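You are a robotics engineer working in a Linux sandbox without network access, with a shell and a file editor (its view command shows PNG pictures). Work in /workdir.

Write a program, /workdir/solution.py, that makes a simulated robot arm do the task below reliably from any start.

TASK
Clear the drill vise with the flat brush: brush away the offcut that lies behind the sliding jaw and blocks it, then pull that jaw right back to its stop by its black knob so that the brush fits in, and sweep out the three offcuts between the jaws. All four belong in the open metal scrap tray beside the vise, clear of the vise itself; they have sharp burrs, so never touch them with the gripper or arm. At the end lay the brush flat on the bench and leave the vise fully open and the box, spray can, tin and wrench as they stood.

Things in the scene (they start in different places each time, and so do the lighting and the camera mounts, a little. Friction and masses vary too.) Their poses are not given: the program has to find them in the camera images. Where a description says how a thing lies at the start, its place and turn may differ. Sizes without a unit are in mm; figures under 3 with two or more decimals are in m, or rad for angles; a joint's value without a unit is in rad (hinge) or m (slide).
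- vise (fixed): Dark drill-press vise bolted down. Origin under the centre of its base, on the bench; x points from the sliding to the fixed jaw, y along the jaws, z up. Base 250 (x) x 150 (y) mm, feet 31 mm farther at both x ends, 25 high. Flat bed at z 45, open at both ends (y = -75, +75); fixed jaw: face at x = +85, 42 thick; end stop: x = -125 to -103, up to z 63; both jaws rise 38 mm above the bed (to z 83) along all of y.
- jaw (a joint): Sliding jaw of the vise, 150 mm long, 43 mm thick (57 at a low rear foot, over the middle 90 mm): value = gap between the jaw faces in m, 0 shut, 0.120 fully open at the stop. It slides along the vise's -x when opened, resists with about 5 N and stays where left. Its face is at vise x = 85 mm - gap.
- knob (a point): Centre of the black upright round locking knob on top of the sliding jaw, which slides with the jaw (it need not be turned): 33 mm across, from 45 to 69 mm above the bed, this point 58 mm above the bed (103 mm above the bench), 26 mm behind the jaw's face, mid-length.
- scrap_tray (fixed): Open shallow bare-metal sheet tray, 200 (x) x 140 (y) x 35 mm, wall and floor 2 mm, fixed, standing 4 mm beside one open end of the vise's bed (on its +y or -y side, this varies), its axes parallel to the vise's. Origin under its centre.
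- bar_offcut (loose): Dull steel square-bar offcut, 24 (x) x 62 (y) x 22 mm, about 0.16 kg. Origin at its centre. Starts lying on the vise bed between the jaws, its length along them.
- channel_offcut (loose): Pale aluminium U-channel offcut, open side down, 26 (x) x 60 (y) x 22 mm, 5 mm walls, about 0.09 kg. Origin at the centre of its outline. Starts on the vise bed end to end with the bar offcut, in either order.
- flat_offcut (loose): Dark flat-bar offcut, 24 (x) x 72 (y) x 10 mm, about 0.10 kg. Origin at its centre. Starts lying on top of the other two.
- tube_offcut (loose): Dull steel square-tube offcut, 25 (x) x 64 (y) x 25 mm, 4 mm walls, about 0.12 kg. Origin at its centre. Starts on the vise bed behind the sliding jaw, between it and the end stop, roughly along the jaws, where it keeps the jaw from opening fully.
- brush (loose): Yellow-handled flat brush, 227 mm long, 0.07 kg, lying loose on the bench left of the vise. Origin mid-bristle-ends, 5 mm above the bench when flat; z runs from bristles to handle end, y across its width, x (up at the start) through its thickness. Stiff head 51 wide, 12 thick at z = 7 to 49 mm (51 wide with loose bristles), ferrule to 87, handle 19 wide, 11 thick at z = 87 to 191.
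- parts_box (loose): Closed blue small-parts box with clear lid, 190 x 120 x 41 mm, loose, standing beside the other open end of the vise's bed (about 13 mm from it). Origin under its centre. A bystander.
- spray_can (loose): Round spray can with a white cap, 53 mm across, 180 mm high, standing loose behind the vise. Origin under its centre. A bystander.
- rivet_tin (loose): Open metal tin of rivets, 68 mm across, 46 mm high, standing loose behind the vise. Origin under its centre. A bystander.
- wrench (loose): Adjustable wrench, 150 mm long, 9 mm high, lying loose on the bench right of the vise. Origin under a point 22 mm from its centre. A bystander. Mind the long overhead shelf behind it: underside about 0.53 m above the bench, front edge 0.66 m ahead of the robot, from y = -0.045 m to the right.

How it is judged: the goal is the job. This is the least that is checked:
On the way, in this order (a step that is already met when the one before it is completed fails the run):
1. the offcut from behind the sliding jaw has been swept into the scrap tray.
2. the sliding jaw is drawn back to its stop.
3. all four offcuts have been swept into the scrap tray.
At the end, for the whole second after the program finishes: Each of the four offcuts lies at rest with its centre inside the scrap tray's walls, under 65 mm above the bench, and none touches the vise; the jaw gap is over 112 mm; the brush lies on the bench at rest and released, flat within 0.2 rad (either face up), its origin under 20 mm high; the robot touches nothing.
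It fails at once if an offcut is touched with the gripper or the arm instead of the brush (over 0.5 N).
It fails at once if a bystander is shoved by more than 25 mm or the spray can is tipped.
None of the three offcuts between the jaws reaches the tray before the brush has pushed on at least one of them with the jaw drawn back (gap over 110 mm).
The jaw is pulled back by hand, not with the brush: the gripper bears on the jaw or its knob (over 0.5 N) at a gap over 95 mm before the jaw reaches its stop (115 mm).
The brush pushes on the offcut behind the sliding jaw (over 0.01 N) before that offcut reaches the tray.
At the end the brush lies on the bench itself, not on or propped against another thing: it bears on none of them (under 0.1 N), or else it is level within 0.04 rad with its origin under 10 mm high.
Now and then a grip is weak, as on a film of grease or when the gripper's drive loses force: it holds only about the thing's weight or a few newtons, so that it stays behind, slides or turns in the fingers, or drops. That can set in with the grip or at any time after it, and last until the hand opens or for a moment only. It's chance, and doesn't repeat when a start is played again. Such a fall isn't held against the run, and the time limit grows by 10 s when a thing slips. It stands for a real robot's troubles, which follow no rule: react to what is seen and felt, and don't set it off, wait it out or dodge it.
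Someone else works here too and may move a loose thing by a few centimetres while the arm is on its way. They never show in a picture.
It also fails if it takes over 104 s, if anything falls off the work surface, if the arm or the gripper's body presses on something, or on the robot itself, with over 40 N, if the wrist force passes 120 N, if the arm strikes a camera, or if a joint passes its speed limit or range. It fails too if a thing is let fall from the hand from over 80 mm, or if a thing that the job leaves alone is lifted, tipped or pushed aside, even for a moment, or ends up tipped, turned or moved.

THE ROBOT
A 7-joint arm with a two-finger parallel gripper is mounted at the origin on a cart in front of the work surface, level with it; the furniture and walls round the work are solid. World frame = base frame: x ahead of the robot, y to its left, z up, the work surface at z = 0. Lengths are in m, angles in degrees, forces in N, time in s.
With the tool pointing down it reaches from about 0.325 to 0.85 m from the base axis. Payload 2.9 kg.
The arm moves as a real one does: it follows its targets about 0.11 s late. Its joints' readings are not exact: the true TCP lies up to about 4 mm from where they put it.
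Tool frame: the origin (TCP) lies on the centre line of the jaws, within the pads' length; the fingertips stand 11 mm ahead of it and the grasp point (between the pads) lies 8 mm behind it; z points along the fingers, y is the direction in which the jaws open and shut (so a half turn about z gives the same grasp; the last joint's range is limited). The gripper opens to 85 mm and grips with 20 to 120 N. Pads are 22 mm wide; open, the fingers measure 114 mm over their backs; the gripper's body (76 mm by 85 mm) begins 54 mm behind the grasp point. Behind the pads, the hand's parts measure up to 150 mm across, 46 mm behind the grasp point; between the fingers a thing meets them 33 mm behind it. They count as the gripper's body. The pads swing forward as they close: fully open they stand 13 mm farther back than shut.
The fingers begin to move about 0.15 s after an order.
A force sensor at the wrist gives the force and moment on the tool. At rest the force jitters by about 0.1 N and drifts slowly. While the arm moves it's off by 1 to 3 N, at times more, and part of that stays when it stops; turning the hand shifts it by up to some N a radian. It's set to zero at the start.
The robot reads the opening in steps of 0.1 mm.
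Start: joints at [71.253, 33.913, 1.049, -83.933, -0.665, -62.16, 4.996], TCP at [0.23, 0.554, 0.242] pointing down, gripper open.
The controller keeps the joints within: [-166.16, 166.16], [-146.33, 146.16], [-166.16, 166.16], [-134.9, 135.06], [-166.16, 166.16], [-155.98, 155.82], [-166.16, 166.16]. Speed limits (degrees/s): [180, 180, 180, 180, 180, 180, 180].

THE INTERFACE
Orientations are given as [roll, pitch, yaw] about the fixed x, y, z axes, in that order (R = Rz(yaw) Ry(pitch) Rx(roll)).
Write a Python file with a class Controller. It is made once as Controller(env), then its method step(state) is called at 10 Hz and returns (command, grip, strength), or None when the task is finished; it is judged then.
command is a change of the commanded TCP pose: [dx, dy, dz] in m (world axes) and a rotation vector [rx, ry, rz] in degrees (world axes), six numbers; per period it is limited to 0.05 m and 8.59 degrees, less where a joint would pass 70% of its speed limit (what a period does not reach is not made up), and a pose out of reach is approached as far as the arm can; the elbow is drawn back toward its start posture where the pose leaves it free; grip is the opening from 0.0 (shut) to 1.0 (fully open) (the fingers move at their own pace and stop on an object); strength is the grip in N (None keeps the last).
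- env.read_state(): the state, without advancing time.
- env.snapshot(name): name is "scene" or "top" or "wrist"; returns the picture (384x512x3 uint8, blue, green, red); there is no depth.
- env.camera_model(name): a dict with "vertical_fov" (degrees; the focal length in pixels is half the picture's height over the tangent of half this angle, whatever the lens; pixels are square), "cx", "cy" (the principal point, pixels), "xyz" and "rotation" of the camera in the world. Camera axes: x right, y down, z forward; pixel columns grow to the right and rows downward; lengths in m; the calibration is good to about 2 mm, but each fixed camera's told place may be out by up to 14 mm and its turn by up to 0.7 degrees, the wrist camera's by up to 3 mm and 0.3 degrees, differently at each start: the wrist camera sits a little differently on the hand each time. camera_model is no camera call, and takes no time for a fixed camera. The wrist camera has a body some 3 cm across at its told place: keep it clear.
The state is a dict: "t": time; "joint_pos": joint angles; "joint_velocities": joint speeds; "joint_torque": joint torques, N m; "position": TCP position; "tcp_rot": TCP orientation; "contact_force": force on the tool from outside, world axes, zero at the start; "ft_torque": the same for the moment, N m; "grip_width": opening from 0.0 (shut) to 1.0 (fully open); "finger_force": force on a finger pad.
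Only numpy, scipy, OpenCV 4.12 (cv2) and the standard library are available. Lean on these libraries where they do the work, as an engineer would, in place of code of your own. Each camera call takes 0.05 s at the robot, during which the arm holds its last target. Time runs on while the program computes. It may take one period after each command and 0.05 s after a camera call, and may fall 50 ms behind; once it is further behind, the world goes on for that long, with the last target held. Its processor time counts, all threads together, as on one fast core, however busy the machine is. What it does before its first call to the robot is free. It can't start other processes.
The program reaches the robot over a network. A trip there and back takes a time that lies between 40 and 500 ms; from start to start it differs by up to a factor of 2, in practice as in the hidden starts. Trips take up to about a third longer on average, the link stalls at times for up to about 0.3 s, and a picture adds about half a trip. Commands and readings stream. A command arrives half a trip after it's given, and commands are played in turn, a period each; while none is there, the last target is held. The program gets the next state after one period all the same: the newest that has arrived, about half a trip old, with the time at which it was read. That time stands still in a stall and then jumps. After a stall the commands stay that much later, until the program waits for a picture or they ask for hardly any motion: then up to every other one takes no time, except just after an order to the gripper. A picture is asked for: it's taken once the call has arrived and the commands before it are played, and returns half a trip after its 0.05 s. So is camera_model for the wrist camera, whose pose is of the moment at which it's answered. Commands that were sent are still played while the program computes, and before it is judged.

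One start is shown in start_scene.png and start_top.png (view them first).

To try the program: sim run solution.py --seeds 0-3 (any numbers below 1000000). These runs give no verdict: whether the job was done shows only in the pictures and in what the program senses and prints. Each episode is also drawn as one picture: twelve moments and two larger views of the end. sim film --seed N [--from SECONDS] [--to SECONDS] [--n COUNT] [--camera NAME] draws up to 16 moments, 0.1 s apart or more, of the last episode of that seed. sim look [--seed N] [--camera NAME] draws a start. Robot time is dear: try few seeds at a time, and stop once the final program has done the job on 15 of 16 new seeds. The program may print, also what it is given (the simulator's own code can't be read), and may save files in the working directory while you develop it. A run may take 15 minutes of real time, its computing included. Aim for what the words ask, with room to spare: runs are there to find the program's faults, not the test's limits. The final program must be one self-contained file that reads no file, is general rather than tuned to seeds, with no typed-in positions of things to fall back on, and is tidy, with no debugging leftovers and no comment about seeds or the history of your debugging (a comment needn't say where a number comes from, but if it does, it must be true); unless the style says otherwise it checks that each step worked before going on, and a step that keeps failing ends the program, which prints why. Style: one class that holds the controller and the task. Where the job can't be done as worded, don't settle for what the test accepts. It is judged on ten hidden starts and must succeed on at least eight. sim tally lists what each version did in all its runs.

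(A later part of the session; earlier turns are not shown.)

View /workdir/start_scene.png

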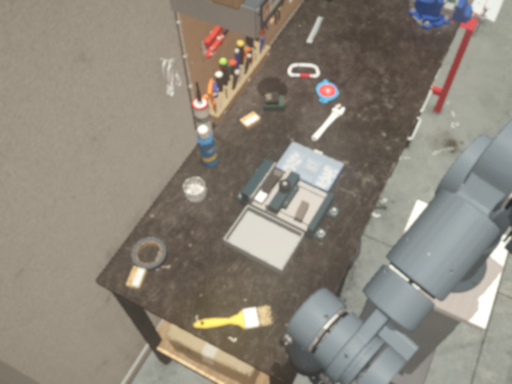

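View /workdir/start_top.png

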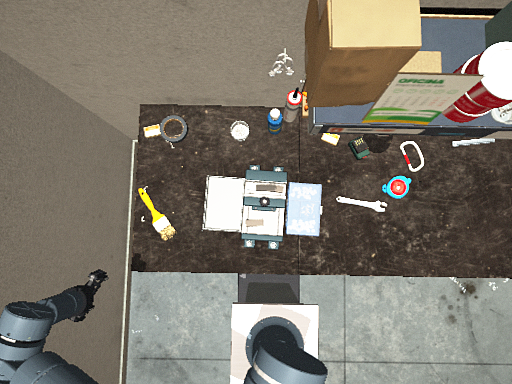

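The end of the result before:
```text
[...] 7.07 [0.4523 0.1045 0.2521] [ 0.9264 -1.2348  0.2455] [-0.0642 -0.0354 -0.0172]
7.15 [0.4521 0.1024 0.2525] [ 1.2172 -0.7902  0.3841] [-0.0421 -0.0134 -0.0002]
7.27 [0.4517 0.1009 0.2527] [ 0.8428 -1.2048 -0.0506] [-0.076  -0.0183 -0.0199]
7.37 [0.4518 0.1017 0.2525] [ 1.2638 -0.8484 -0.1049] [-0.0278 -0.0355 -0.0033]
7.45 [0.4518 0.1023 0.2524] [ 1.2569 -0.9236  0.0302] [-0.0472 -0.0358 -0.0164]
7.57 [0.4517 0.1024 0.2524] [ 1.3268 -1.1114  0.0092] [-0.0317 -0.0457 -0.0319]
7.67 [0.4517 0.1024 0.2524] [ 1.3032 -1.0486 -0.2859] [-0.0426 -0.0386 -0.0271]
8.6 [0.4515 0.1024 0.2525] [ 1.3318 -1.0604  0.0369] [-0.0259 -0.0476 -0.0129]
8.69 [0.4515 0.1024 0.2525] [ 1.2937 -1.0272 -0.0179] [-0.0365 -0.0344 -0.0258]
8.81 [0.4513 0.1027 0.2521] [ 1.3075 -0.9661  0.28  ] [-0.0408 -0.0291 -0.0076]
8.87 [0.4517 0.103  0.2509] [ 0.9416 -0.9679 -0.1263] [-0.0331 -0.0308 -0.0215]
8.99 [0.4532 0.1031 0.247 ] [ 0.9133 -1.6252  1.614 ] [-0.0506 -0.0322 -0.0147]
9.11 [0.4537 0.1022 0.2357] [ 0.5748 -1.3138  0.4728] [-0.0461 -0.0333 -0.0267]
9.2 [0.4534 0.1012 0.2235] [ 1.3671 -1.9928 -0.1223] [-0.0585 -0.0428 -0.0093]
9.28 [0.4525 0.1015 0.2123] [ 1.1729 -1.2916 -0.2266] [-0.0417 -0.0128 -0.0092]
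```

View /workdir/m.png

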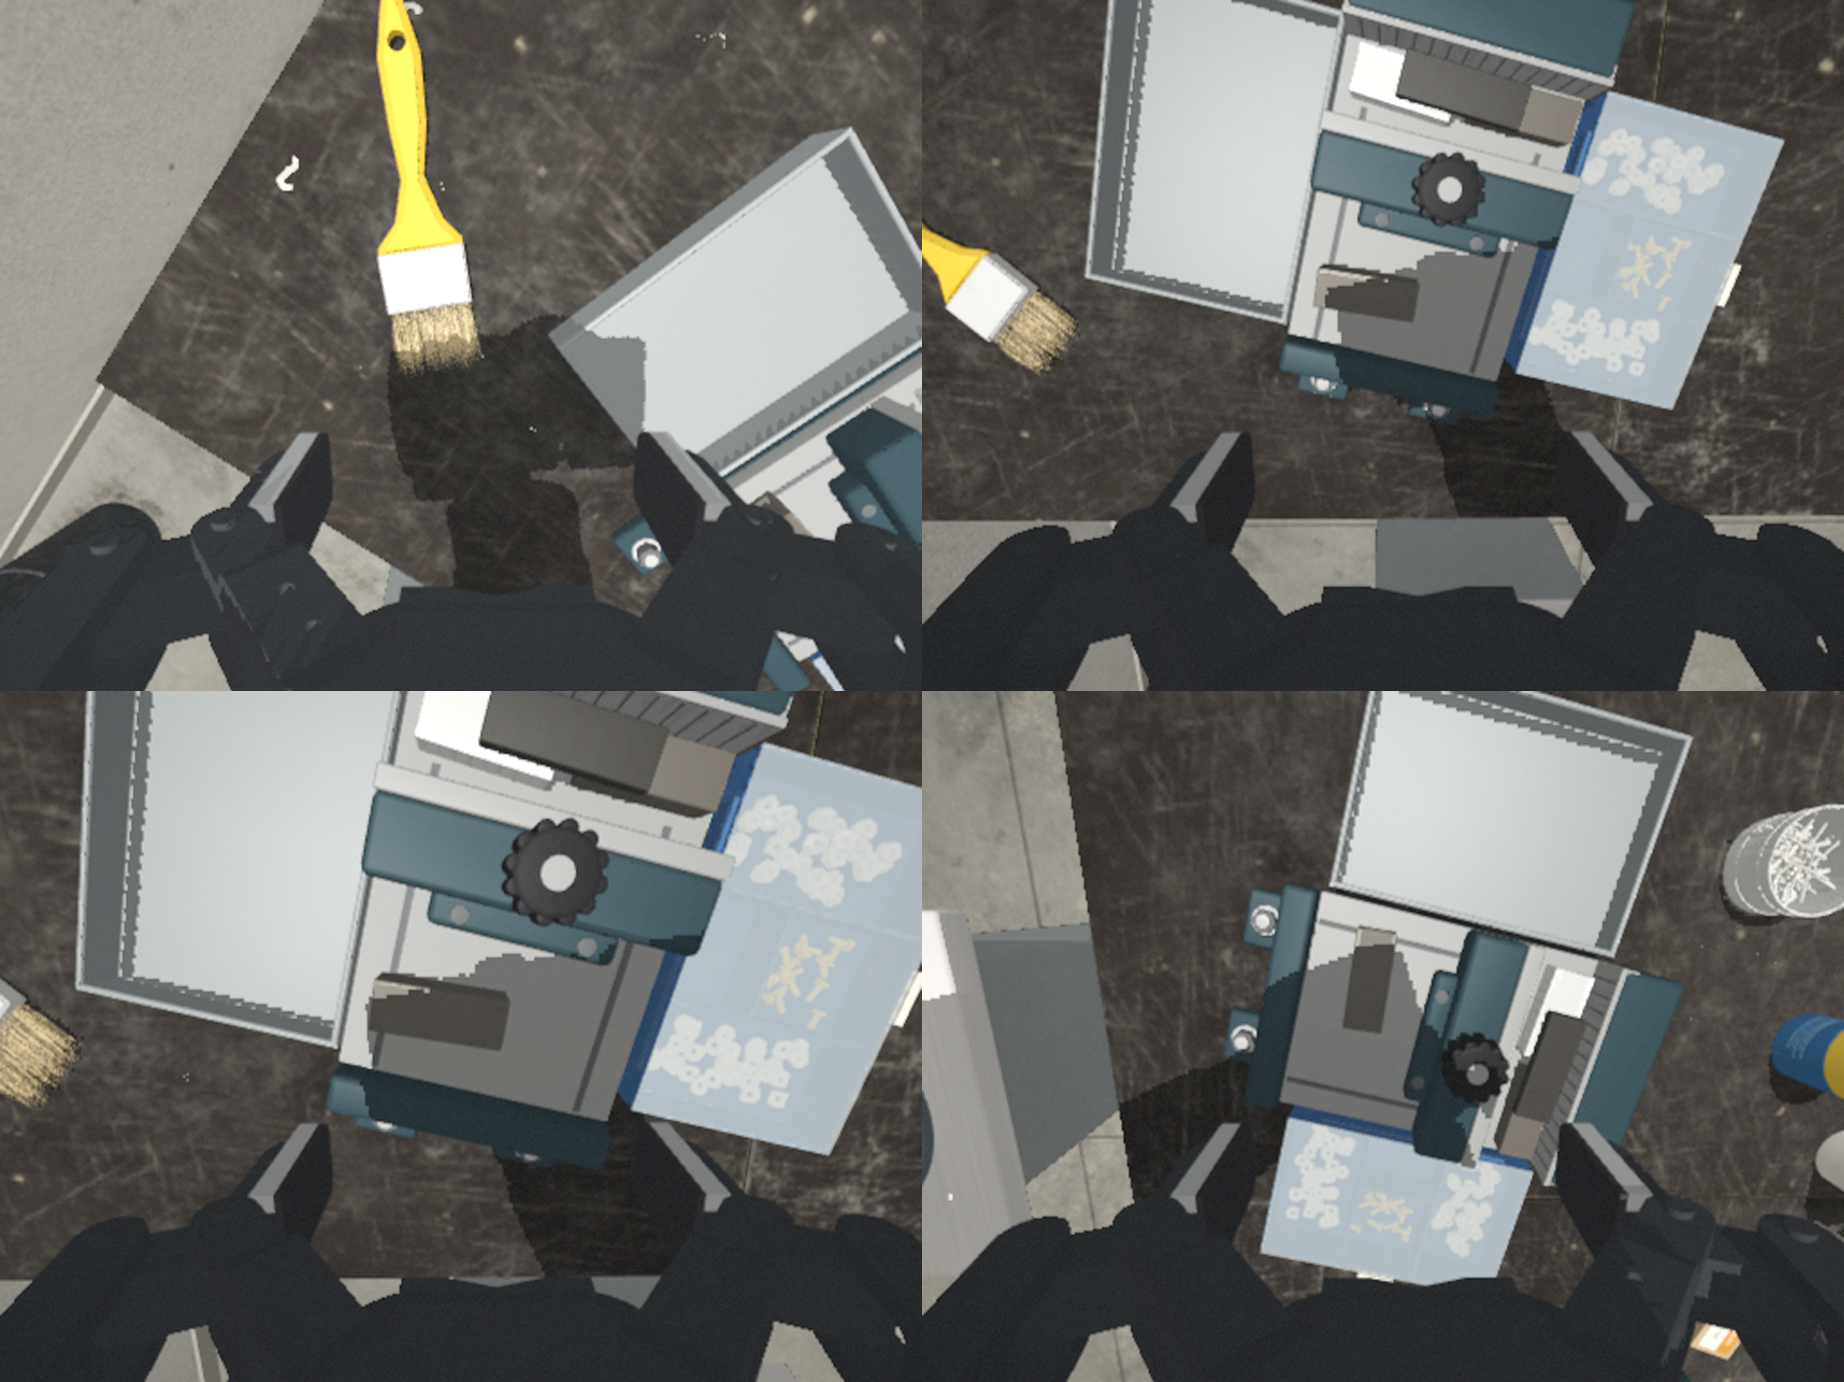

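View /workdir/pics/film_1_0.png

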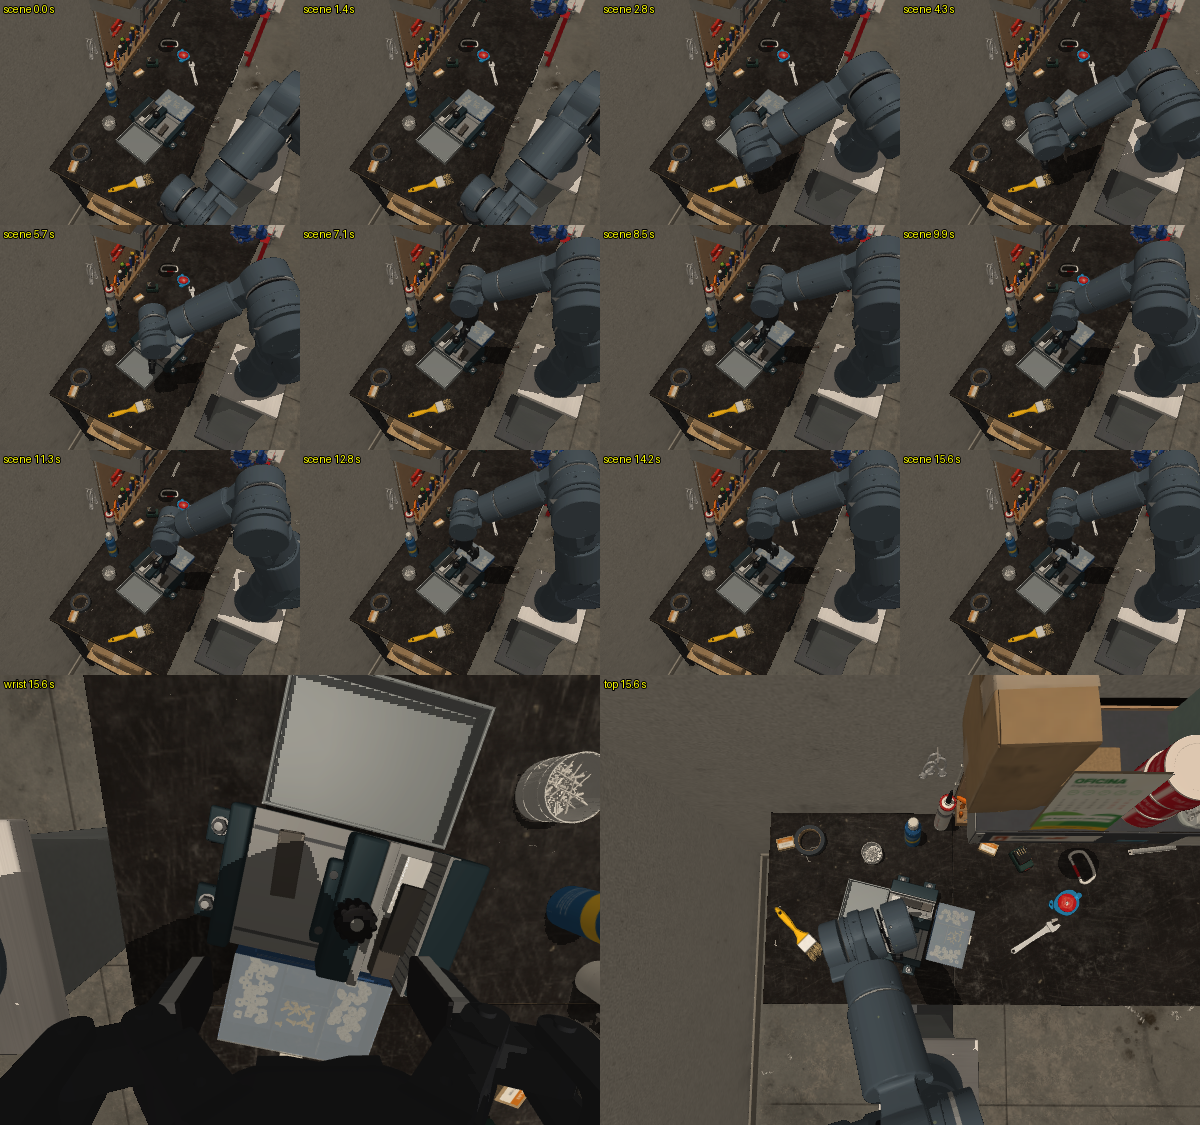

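```bash
cd /workdir; cat > kin.py <<'E'
import numpy as np,pickle,glob
from scipy.spatial.transform import Rotation as Ro
from scipy.optimize import least_squares
import itertools
np.set_printoptions(precision=4,suppress=True,linewidth=160)
log,sh=pickle.load(open(sorted(glob.glob('d/probe*'))[0],'rb'))
Q=np.radians([s['joint_pos'] for s in log]);P=np.array([s['position'] for s in log]);R=Ro.from_euler('xyz',[s['tcp_rot'] for s in log],degrees=True)
for sg in itertools.product([1,-1],repeat=6):
    sg=(1,)+sg
    r=Ro.identity(len(Q));Rs=[]
    for i,a in enumerate('zyzyzyz'):
        r=r*Ro.from_euler(a,sg[i]*Q[:,i]);Rs.append(r)
    e=r.inv()*R; m=e.mean(); d=np.degrees((e*m.inv()).magnitude()).max()
    if d<1:
        print(sg,d,m.as_euler('xyz',degrees=True))
        M=[x.as_matrix() for x in Rs]
        cols=[np.tile([0,0,1.],(len(Q),1)),M[0][:,:,0],M[0][:,:,1],M[2][:,:,2],M[2][:,:,0],M[2][:,:,1],M[4][:,:,2],M[4][:,:,0],M[4][:,:,1],M[6][:,:,2],M[1][:,:,0],M[3][:,:,0],M[5][:,:,0]]
        A=np.stack([c.ravel() for c in cols],1); x=np.linalg.lstsq(A,P.ravel(),rcond=None)[0]; print(x,np.abs(A@x-P.ravel()).max())
E
python3 kin.py
cat > u.py <<'E'
import numpy as np,cv2,pickle,glob
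from scipy.spatial.transform import Rotation as Ro
np.set_printoptions(precision=4,suppress=True,linewidth=160)
def proj(c,P):
    R=Ro.from_euler('xyz',c['rotation'],degrees=True).as_matrix(); f=192/np.tan(np.radians(c['vertical_fov']/2))
    q=(P-c['xyz'])@R; return q[...,:2]/q[...,2:]*f+[c['cx'],c['cy']]
def back(c,uv,z):
    R=Ro.from_euler('xyz',c['rotation'],degrees=True).as_matrix(); f=192/np.tan(np.radians(c['vertical_fov']/2))
    d=R@np.r_[(np.array(uv)-[c['cx'],c['cy']])/f,1]; return c['xyz']+d*(z-c['xyz'][2])/d[2]
def rect(im,c,o,yaw,z,xr,yr,s=2.5):
    X,Y=np.meshgrid(np.arange(xr[1],xr[0],-1/s),np.arange(yr[1],yr[0],-1/s),indexing='ij')
    P=Ro.from_euler('z',yaw,degrees=True).apply(np.c_[X.ravel(),Y.ravel(),0*X.ravel()+z]/1000)+[o[0],o[1],0]
    uv=proj(c,P).reshape(X.shape+(2,)).astype('f4'); out=cv2.remap(im,uv[...,0],uv[...,1],cv2.INTER_CUBIC)
    for x in range(-300,300,25):
        for y in range(-300,300,25):
            cv2.circle(out,(int((yr[1]-y)*s),int((xr[1]-x)*s)),3 if x%100==0 and y%100==0 else 1,(0,0,255),-1)
    return out
E
python3 -c "
from u import *
log,sh=pickle.load(open(sorted(glob.glob('d/probe*'))[0],'rb'))
n,im,c,st=sh[4]
a=back(c,((1320-922)/1.8,112/1.8),.083);b=back(c,((1582-922)/1.8,176/1.8),.083);print(a,b,np.linalg.norm(a-b))
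a2=back(c,((1342-922)/1.8,4/1.8),.083);b2=back(c,((1614-922)/1.8,82/1.8),.083);print(a2,b2,np.linalg.norm(a2-b2))
d=(a-b)/np.linalg.norm(a-b); yaw=np.degrees(np.arctan2(-d[0],d[1])); o=(a2+b2)/2-.085*np.array([d[1],-d[0],0]);print(yaw,o)
rows=[]
for k in (4,7): rows.append(np.hstack([rect(sh[k][1],sh[k][2],o,yaw,z,(-170,170),(-110,240),2) for z in (35,45,83)]))
cv2.imwrite('m.png',np.vstack(rows))
n,im,c,st=sh[3]
a=back(c,(435/1.8,370/1.8),.008);b=back(c,(397/1.8,41/1.8),.008);d=b-a
cv2.imwrite('m2.png',rect(im,c,a,np.degrees(np.arctan2(d[1],d[0])),9,(-20,240),(-50,50),4))
"
```

View /workdir/m.png

View /workdir/m2.png

```text
(1, 1, 1, -1, 1, -1, 1) 8.359527364660926e-14 [  -0.        0.     -179.9993]
[ 0.3712  0.      0.1266  0.4755  0.     -0.0993  0.3737  0.     -0.074   0.3481 -0.      0.      0.    ] 8.326672684688674e-16
[0.5679 0.1426 0.083 ] [ 0.5345 -0.0038  0.083 ] 0.15018000502868847
[0.6195 0.1292 0.083 ] [ 0.5826 -0.0162  0.083 ] 0.15008393791759875
-12.845318898770179 [0.5182 0.0754 0.083 ]
```

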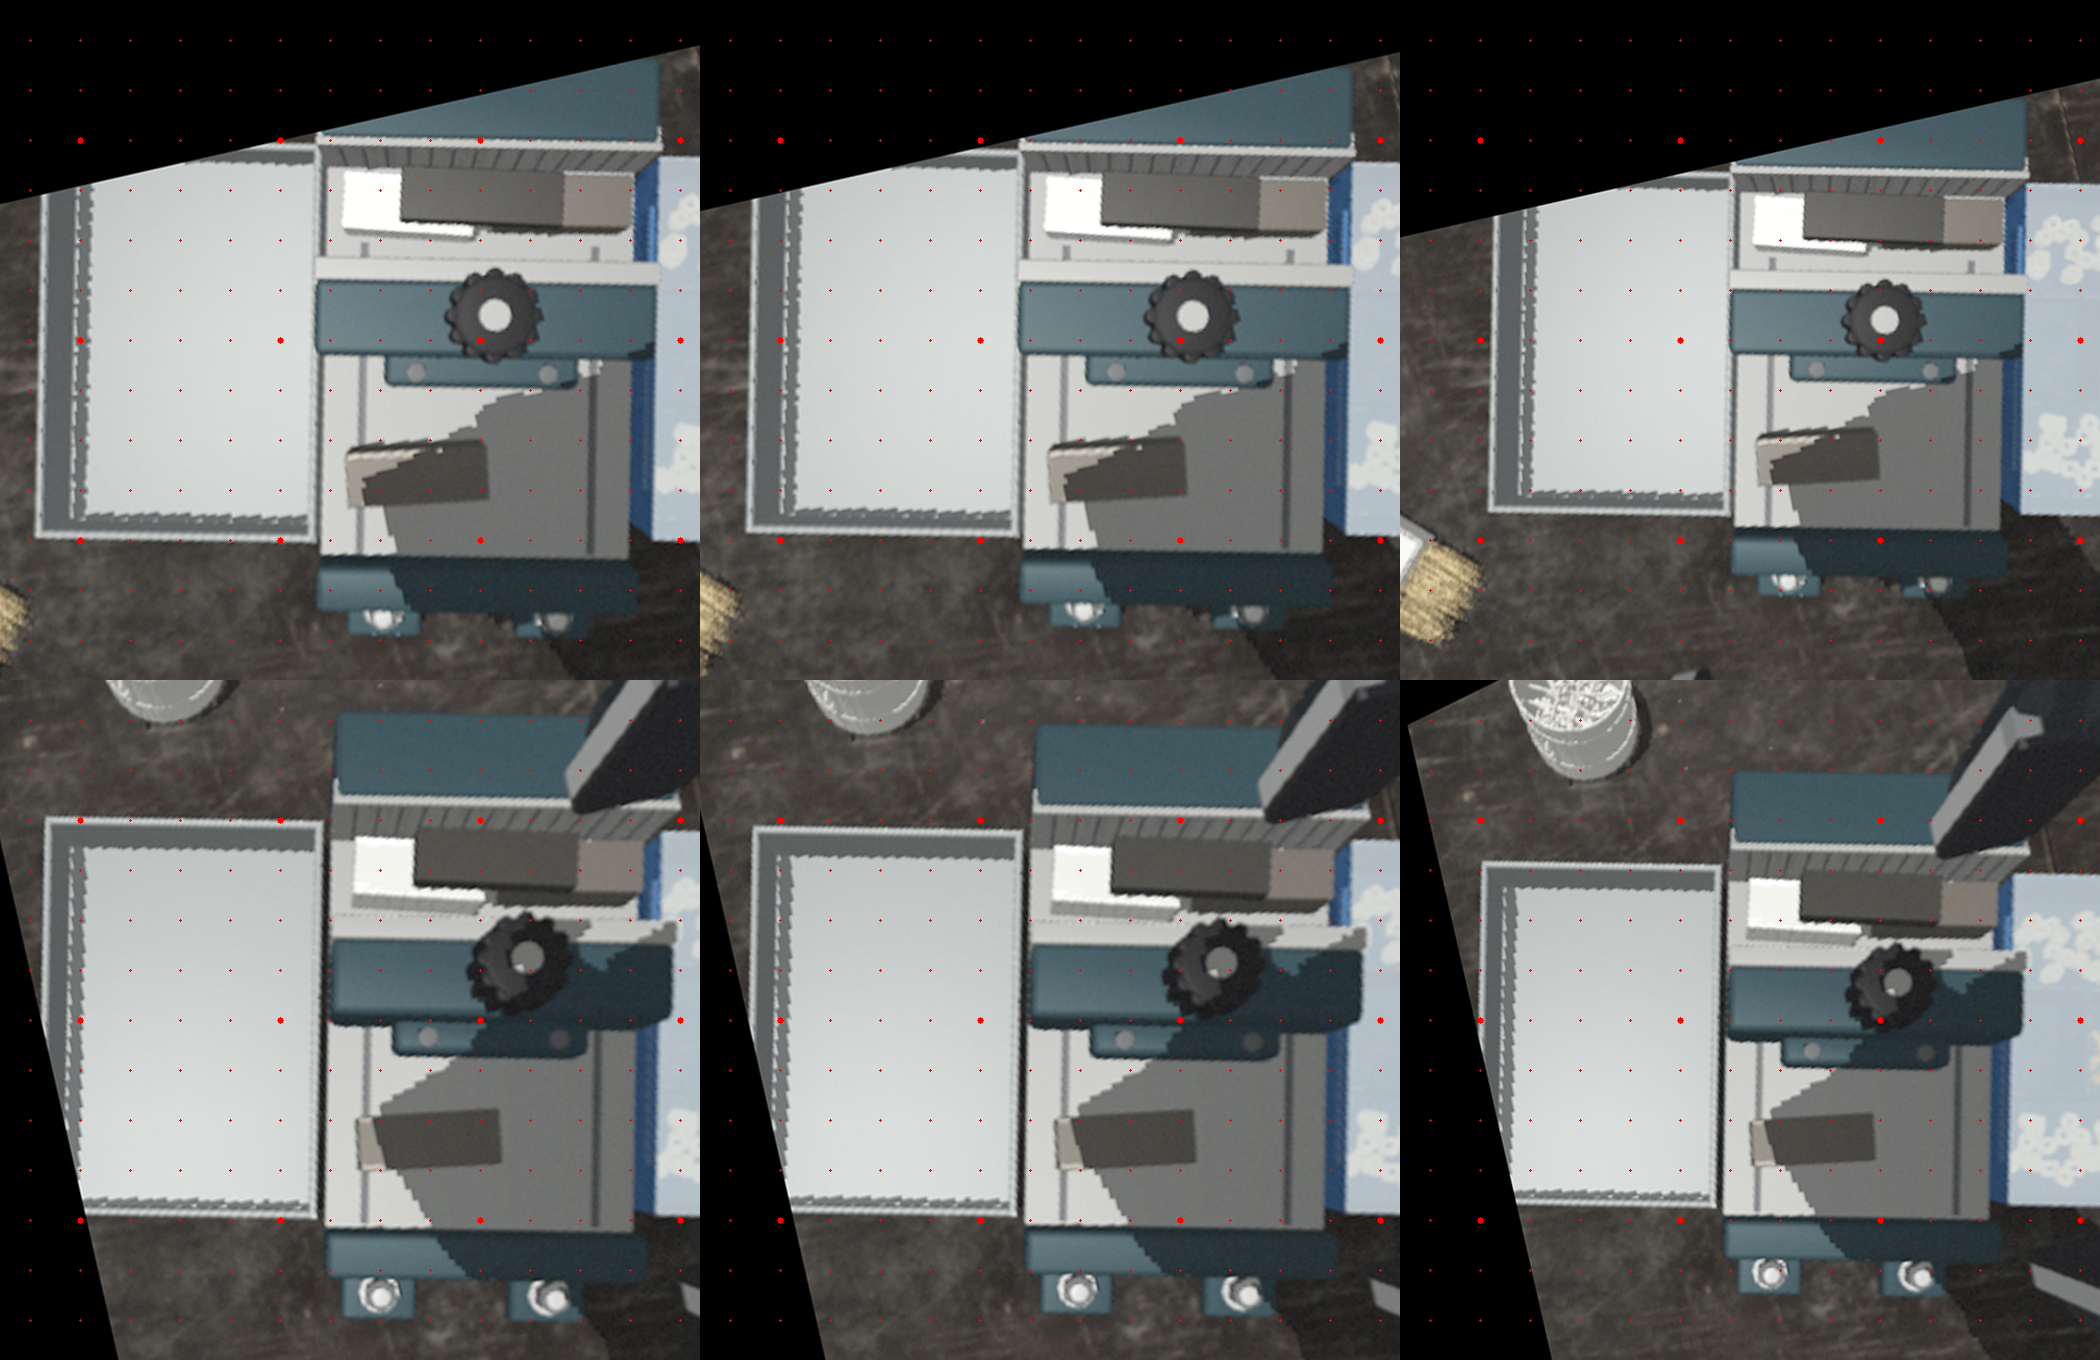

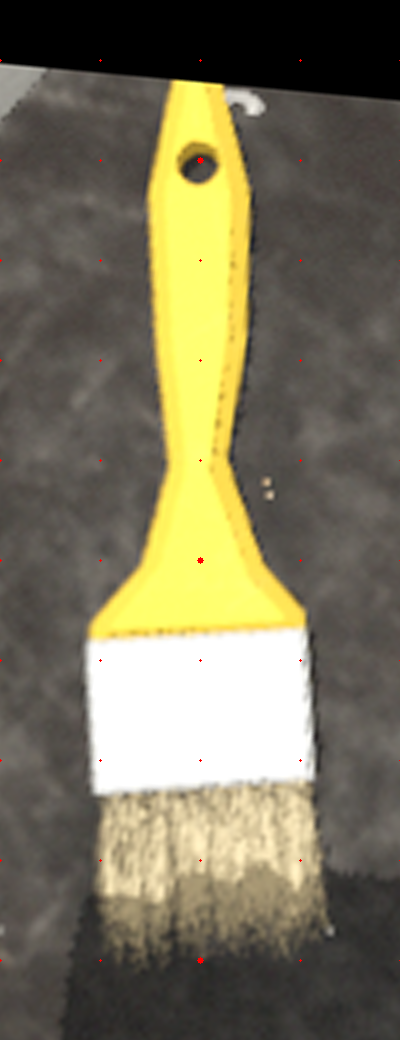

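```bash
cd /workdir; for s in $(seq 4 23); do sim look --seed $s --camera top >/dev/null; done; python3 -c "
import cv2,numpy as np
im=[cv2.imread(f'pics/look_{i}.png') for i in range(7,27)]
cv2.imwrite('m.png',np.vstack([np.hstack([cv2.resize(i[90:285,115:375],None,fx=1.9,fy=1.9,interpolation=cv2.INTER_CUBIC) for i in im[k:k+4]]) for k in range(0,20,4)]))
"
```

View /workdir/m.png

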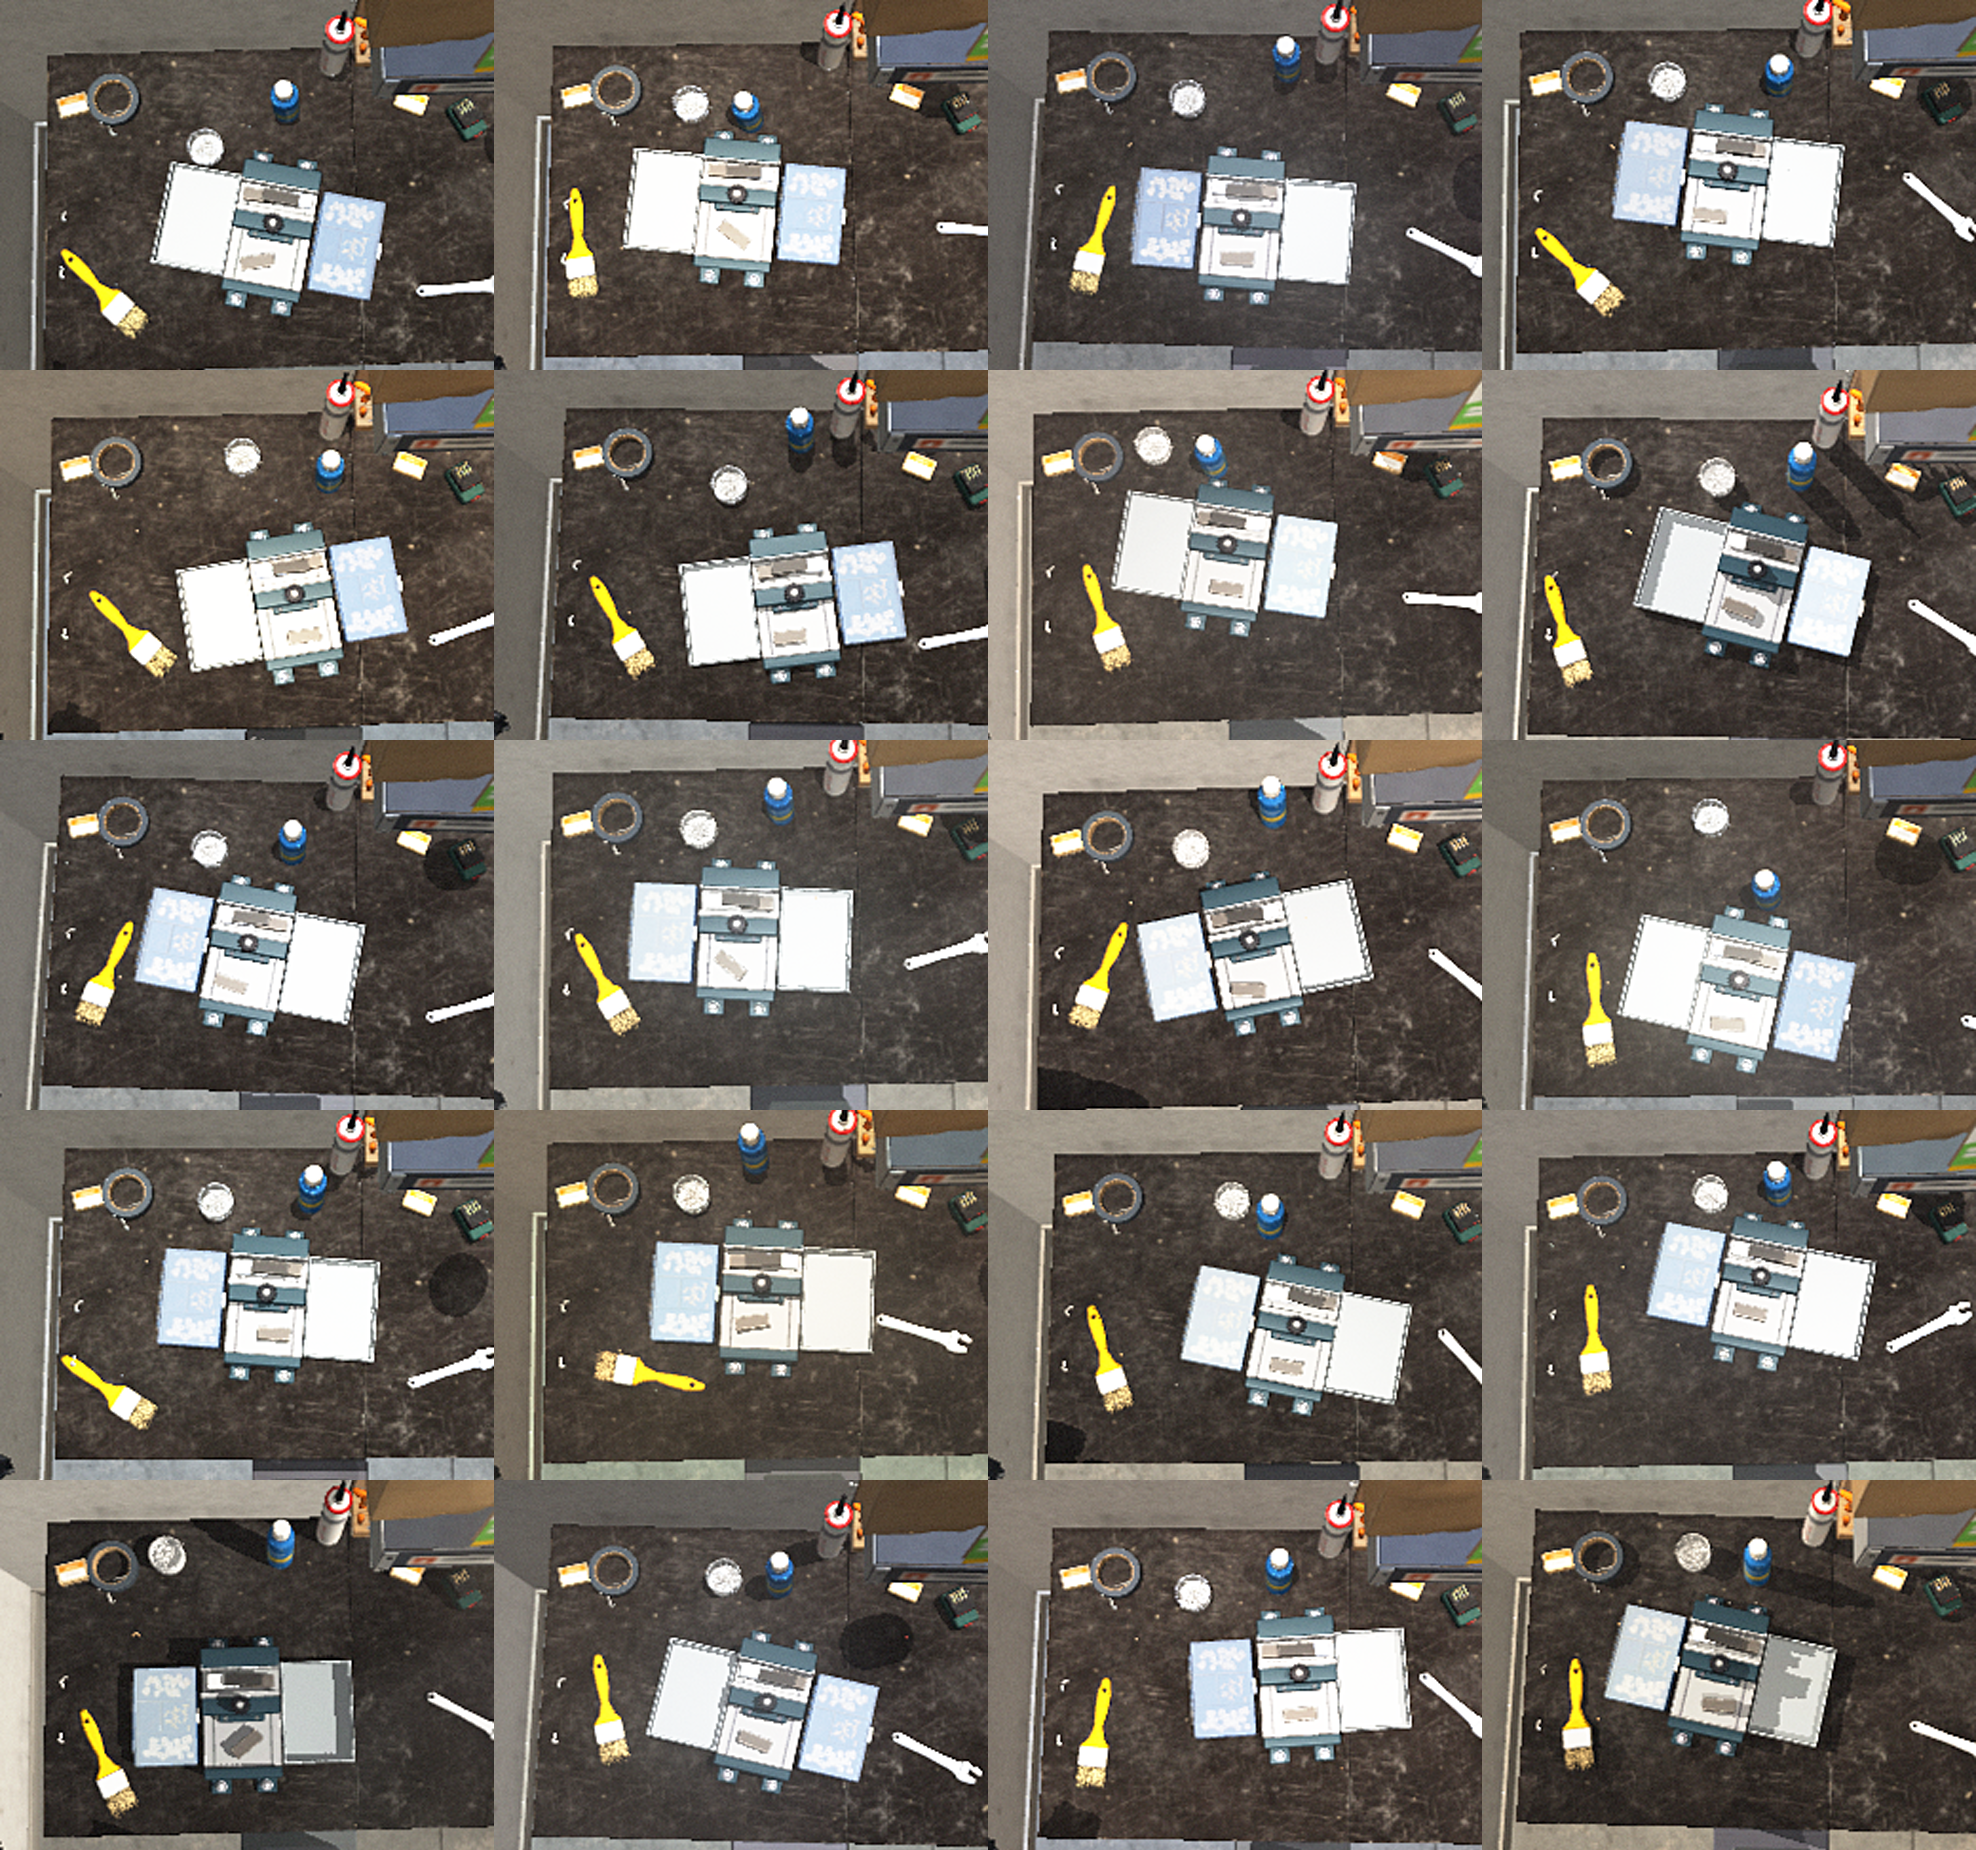

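```bash
cd /workdir; cat > ik.py <<'E'
import numpy as np
from scipy.spatial.transform import Rotation as Ro
np.set_printoptions(precision=3,suppress=True,linewidth=170)
sg=(1,1,1,-1,1,-1,1); AX='zyzyzyz'
off=[(0,0,.3712),(0,.1266,0),(0,0,0),(0,-.0993,.4755),(0,0,0),(0,-.074,.3737),(0,0,0)]
def fk(q):
    R=np.eye(3);p=np.zeros(3);P=[];A=[]
    for i in range(7):
        p=p+R@off[i];P.append(p);A.append(sg[i]*R[:,'xyz'.index(AX[i])]);R=R@Ro.from_euler(AX[i],sg[i]*q[i]).as_matrix()
    p=p+R[:,2]*.3481
    return p,R@np.diag([-1,-1,1]),P,A
q0=np.radians([71.253, 33.913, 1.049, -83.933, -0.665, -62.16, 4.996])
def go(q,p1,R1,n=25):
    p0,R0,_,_=fk(q);rv=Ro.from_matrix(R1@R0.T).as_rotvec();mx=np.zeros(7);qs=q.copy()
    for k in range(1,n+1):
        pt=p0+(np.array(p1)-p0)*k/n;Rt=Ro.from_rotvec(rv*k/n).as_matrix()@R0;qq=q.copy()
        for it in range(4):
            p,R,P,A=fk(q);J=np.array([np.r_[np.cross(a,p-o),a] for a,o in zip(A,P)]).T
            Ji=np.linalg.pinv(J);q=q+Ji@np.r_[pt-p,Ro.from_matrix(Rt@R.T).as_rotvec()]+(np.eye(7)-Ji@J)@(q0-q)*(.05 if it<2 else 0)
        mx=np.maximum(mx,abs(q-qq)*n)
    print(np.degrees(q).round(),'rate',np.degrees(mx).round(),'wrist',fk(q)[2][5],fk(q)[2][4]+fk(q)[3][4]*.3737);return q
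def T(yaw,tilt): return (Ro.from_euler('z',yaw,degrees=True)*Ro.from_euler('x',180,degrees=True)*Ro.from_euler('y',tilt,degrees=True)).as_matrix()
if __name__=='__main__':
  print(fk(q0)[0],T(0,-30))
  q=go(q0,[.452,.3625,.202],T(37.5,0));q=go(q,[.452,.1025,.252],T(0,0));qv=q
  for yaw in (-100,-20,20,60,120):
    print('yaw',yaw)
    q=go(qv,[.43,.42,.1],T(yaw,-30));q=go(q,[.43,.42,.014],T(yaw,-30))
    for vy in (-15,15):
      q1=go(q,[.45,.2,.25],T(vy-90,60));q1=go(q1,[.43,-.07,.165],T(vy-90,60));q1=go(q1,[.64,.25,.165],T(vy-90,60))
E
python3 ik.py; for s in $(seq 24 71); do sim look --seed $s --camera top >/dev/null; done; python3 -c "
import cv2,numpy as np
im=[cv2.imread(f'pics/look_{i}.png') for i in range(27,75)]
cv2.imwrite('m.png',np.vstack([np.hstack([i[90:285,115:365] for i in im[k:k+8]]) for k in range(0,48,8)]))
"
```

View /workdir/m.png

```text
[0.23  0.554 0.242] [[ 0.866  0.    -0.5  ]
 [-0.    -1.    -0.   ]
 [-0.5    0.    -0.866]]
[ 48.  37.  -8. -87.   5. -56.   1.] rate [27.  9. 13. 15.  8. 12.  4.] wrist [0.452 0.363 0.55 ] [0.405 0.42  0.55 ]
[ 35.  28. -23. -99.  13. -56.   7.] rate [20. 14. 16. 21. 10.  6. 10.] wrist [0.452 0.103 0.6  ] [0.442 0.176 0.6  ]
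yaw -100
[  42.   44.  -15. -100.   68.  -34.   76.] rate [12. 25. 20. 18. 75. 51. 85.] wrist [0.4   0.249 0.401] [0.428 0.307 0.437]
[  36.   52.   -8. -101.   79.  -28.   60.] rate [ 8.  9.  9.  2. 12.  8. 17.] wrist [0.4   0.249 0.315] [0.446 0.297 0.348]
[  60.   76.  -43.  -56.    2. -103.  132.] rate [113.  33. 108.  55. 205.  90. 284.] wrist [0.528 0.491 0.424] [0.487 0.53  0.377]
[ 54.  84. -54. -88.  10. -62. 117.] rate [16. 15. 13. 49. 12. 45. 19.] wrist [0.508 0.221 0.339] [0.484 0.262 0.282]
[  25.   98. -108.   18.   69. -127.  139.] rate [246. 176. 807. 473. 855. 266. 167.] wrist [0.693 0.549 0.357] [0.646 0.587 0.314]
[ 79.  77. -55. -78.   2. -73. 116.] rate [115.  36. 104.  43. 191.  66. 238.] wrist [0.372 0.491 0.424] [0.332 0.515 0.366]
[  70.   91.  -60. -109.   24.  -29.   94.] rate [23. 18.  9. 43. 33. 44. 35.] wrist [0.352 0.221 0.339] [0.337 0.255 0.275]
[ 56.  90. -47. -41.  -4. -84. 117.] rate [ 33.  13.  46. 103.  46.  73.  30.] wrist [0.562 0.541 0.339] [0.521 0.564 0.282]
yaw -20
[ 35.  57.  -0. -66.  25. -77.  44.] rate [ 9. 32. 28. 42. 15. 22. 39.] wrist [0.594 0.36  0.401] [0.57  0.426 0.427]
[ 33.  63.   2. -67.  23. -70.  43.] rate [3. 7. 5. 3. 3. 8. 2.] wrist [0.594 0.36  0.315] [0.571 0.426 0.341]
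[  60.   76.  -43.  -56.    2. -103.  132.] rate [ 56.  38.  64.  40.  28.  59. 109.] wrist [0.528 0.491 0.424] [0.487 0.53  0.377]
[ 54.  84. -54. -88.  10. -62. 117.] rate [16. 15. 13. 49. 12. 45. 19.] wrist [0.508 0.221 0.339] [0.484 0.262 0.282]
[  25.   98. -108.   18.   69. -127.  139.] rate [246. 176. 807. 473. 855. 266. 167.] wrist [0.693 0.549 0.357] [0.646 0.587 0.314]
[ 79.  77. -55. -78.   2. -73. 116.] rate [68. 48. 68. 58. 29. 51. 88.] wrist [0.372 0.491 0.424] [0.332 0.515 0.366]
[  70.   91.  -60. -109.   24.  -29.   94.] rate [23. 18.  9. 43. 33. 44. 35.] wrist [0.352 0.221 0.339] [0.337 0.255 0.275]
[ 56.  90. -47. -41.  -4. -84. 117.] rate [ 33.  13.  46. 103.  46.  73.  30.] wrist [0.562 0.541 0.339] [0.521 0.564 0.282]
yaw 20
[ 40.  63.   7. -53.   6. -92.  23.] rate [14. 49. 43. 82. 21. 59. 18.] wrist [0.594 0.48  0.401] [0.547 0.535 0.416]
[ 39.  69.   9. -54.   4. -85.  23.] rate [2. 7. 4. 3. 4. 8. 1.] wrist [0.594 0.48  0.315] [0.547 0.535 0.33 ]
[  60.   77.  -43.  -56.    2. -103.  132.] rate [ 46.  46.  72.  70.  17.  57. 121.] wrist [0.528 0.491 0.424] [0.487 0.531 0.377]
[ 54.  84. -54. -88.  10. -62. 117.] rate [16. 15. 12. 49. 12. 45. 19.] wrist [0.508 0.221 0.339] [0.484 0.262 0.282]
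[  25.   98. -108.   18.   69. -127.  139.] rate [246. 176. 807. 472. 855. 266. 167.] wrist [0.693 0.549 0.357] [0.646 0.587 0.314]
[ 79.  77. -55. -78.   3. -73. 115.] rate [ 63.  62.  77. 100.  21.  90. 106.] wrist [0.372 0.491 0.424] [0.333 0.515 0.366]
[  70.   91.  -60. -109.   24.  -29.   94.] rate [23. 18.  8. 44. 33. 44. 35.] wrist [0.352 0.221 0.339] [0.337 0.256 0.275]
[ 56.  90. -47. -41.  -4. -84. 117.] rate [ 33.  13.  46. 103.  46.  73.  30.] wrist [0.562 0.541 0.339] [0.521 0.564 0.282]
yaw 60
[ 48.  63.   9. -55. -11. -92.  -4.] rate [20. 50. 41. 82. 39. 64. 24.] wrist [0.517 0.571 0.401] [0.455 0.611 0.399]
[ 48.  70.   9. -55. -12. -86.  -3.] rate [0. 7. 1. 1. 1. 7. 1.] wrist [0.517 0.571 0.315] [0.455 0.611 0.314]
[  60.   77.  -44.  -56.    3. -103.  132.] rate [ 41.  37.  76.  65.  25.  54. 145.] wrist [0.528 0.491 0.424] [0.488 0.531 0.376]
[ 54.  84. -54. -88.  10. -62. 117.] rate [16. 15. 11. 50. 12. 45. 19.] wrist [0.508 0.221 0.339] [0.484 0.262 0.282]
[  25.   98. -108.   18.   69. -127.  139.] rate [246. 176. 807. 472. 855. 266. 167.] wrist [0.693 0.549 0.357] [0.646 0.587 0.314]
[ 79.  78. -56. -78.   3. -73. 115.] rate [ 55.  58.  80. 102.  35.  97. 129.] wrist [0.372 0.491 0.424] [0.333 0.516 0.366]
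[  70.   91.  -60. -109.   24.  -29.   94.] rate [23. 18.  7. 44. 33. 43. 35.] wrist [0.352 0.221 0.339] [0.338 0.256 0.275]
[ 56.  90. -47. -41.  -4. -84. 117.] rate [ 33.  13.  46. 103.  47.  73.  30.] wrist [0.562 0.541 0.339] [0.521 0.564 0.282]
yaw 120
[ 60.  53.   3. -85. -31. -64. -38.] rate [33. 26. 28. 17. 47. 11. 63.] wrist [0.343 0.571 0.401] [0.273 0.576 0.379]
[ 61.  61.   2. -84. -32. -57. -35.] rate [2. 8. 3. 1. 2. 8. 4.] wrist [0.343 0.571 0.315] [0.272 0.572 0.294]
[  22.   52.   43.  -84.  -40. -119. -181.] rate [ 70.  53.  58.  46.  30.  85. 175.] wrist [0.528 0.491 0.424] [0.457 0.511 0.423]
[  11.   47.   21. -114.  -50.  -85. -186.] rate [19. 14. 29. 47. 20. 35.  6.] wrist [0.508 0.221 0.339] [0.438 0.244 0.332]
[  43.   57.  -57.   -7.   49. -127. -183.] rate [ 483.  851. 4473.  467. 5515.  211. 1471.] wrist [0.511 0.432 0.886] [0.469 0.492 0.881]
[  33.   42.   32. -106.  -51. -100. -194.] rate [ 61.  41.  58.  69.  29.  73. 185.] wrist [0.372 0.491 0.424] [0.3   0.481 0.409]
[  29.   44.    3. -135.  -73.  -62. -181.] rate [ 7. 16. 41. 39. 47. 39. 24.] wrist [0.352 0.221 0.339] [0.28  0.203 0.338]
[  36.   67.   20.  -64.  -63. -100. -216.] rate [ 25.  45.  20. 110.  51.  44.  49.] wrist [0.562 0.541 0.339] [0.498 0.546 0.302]
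```

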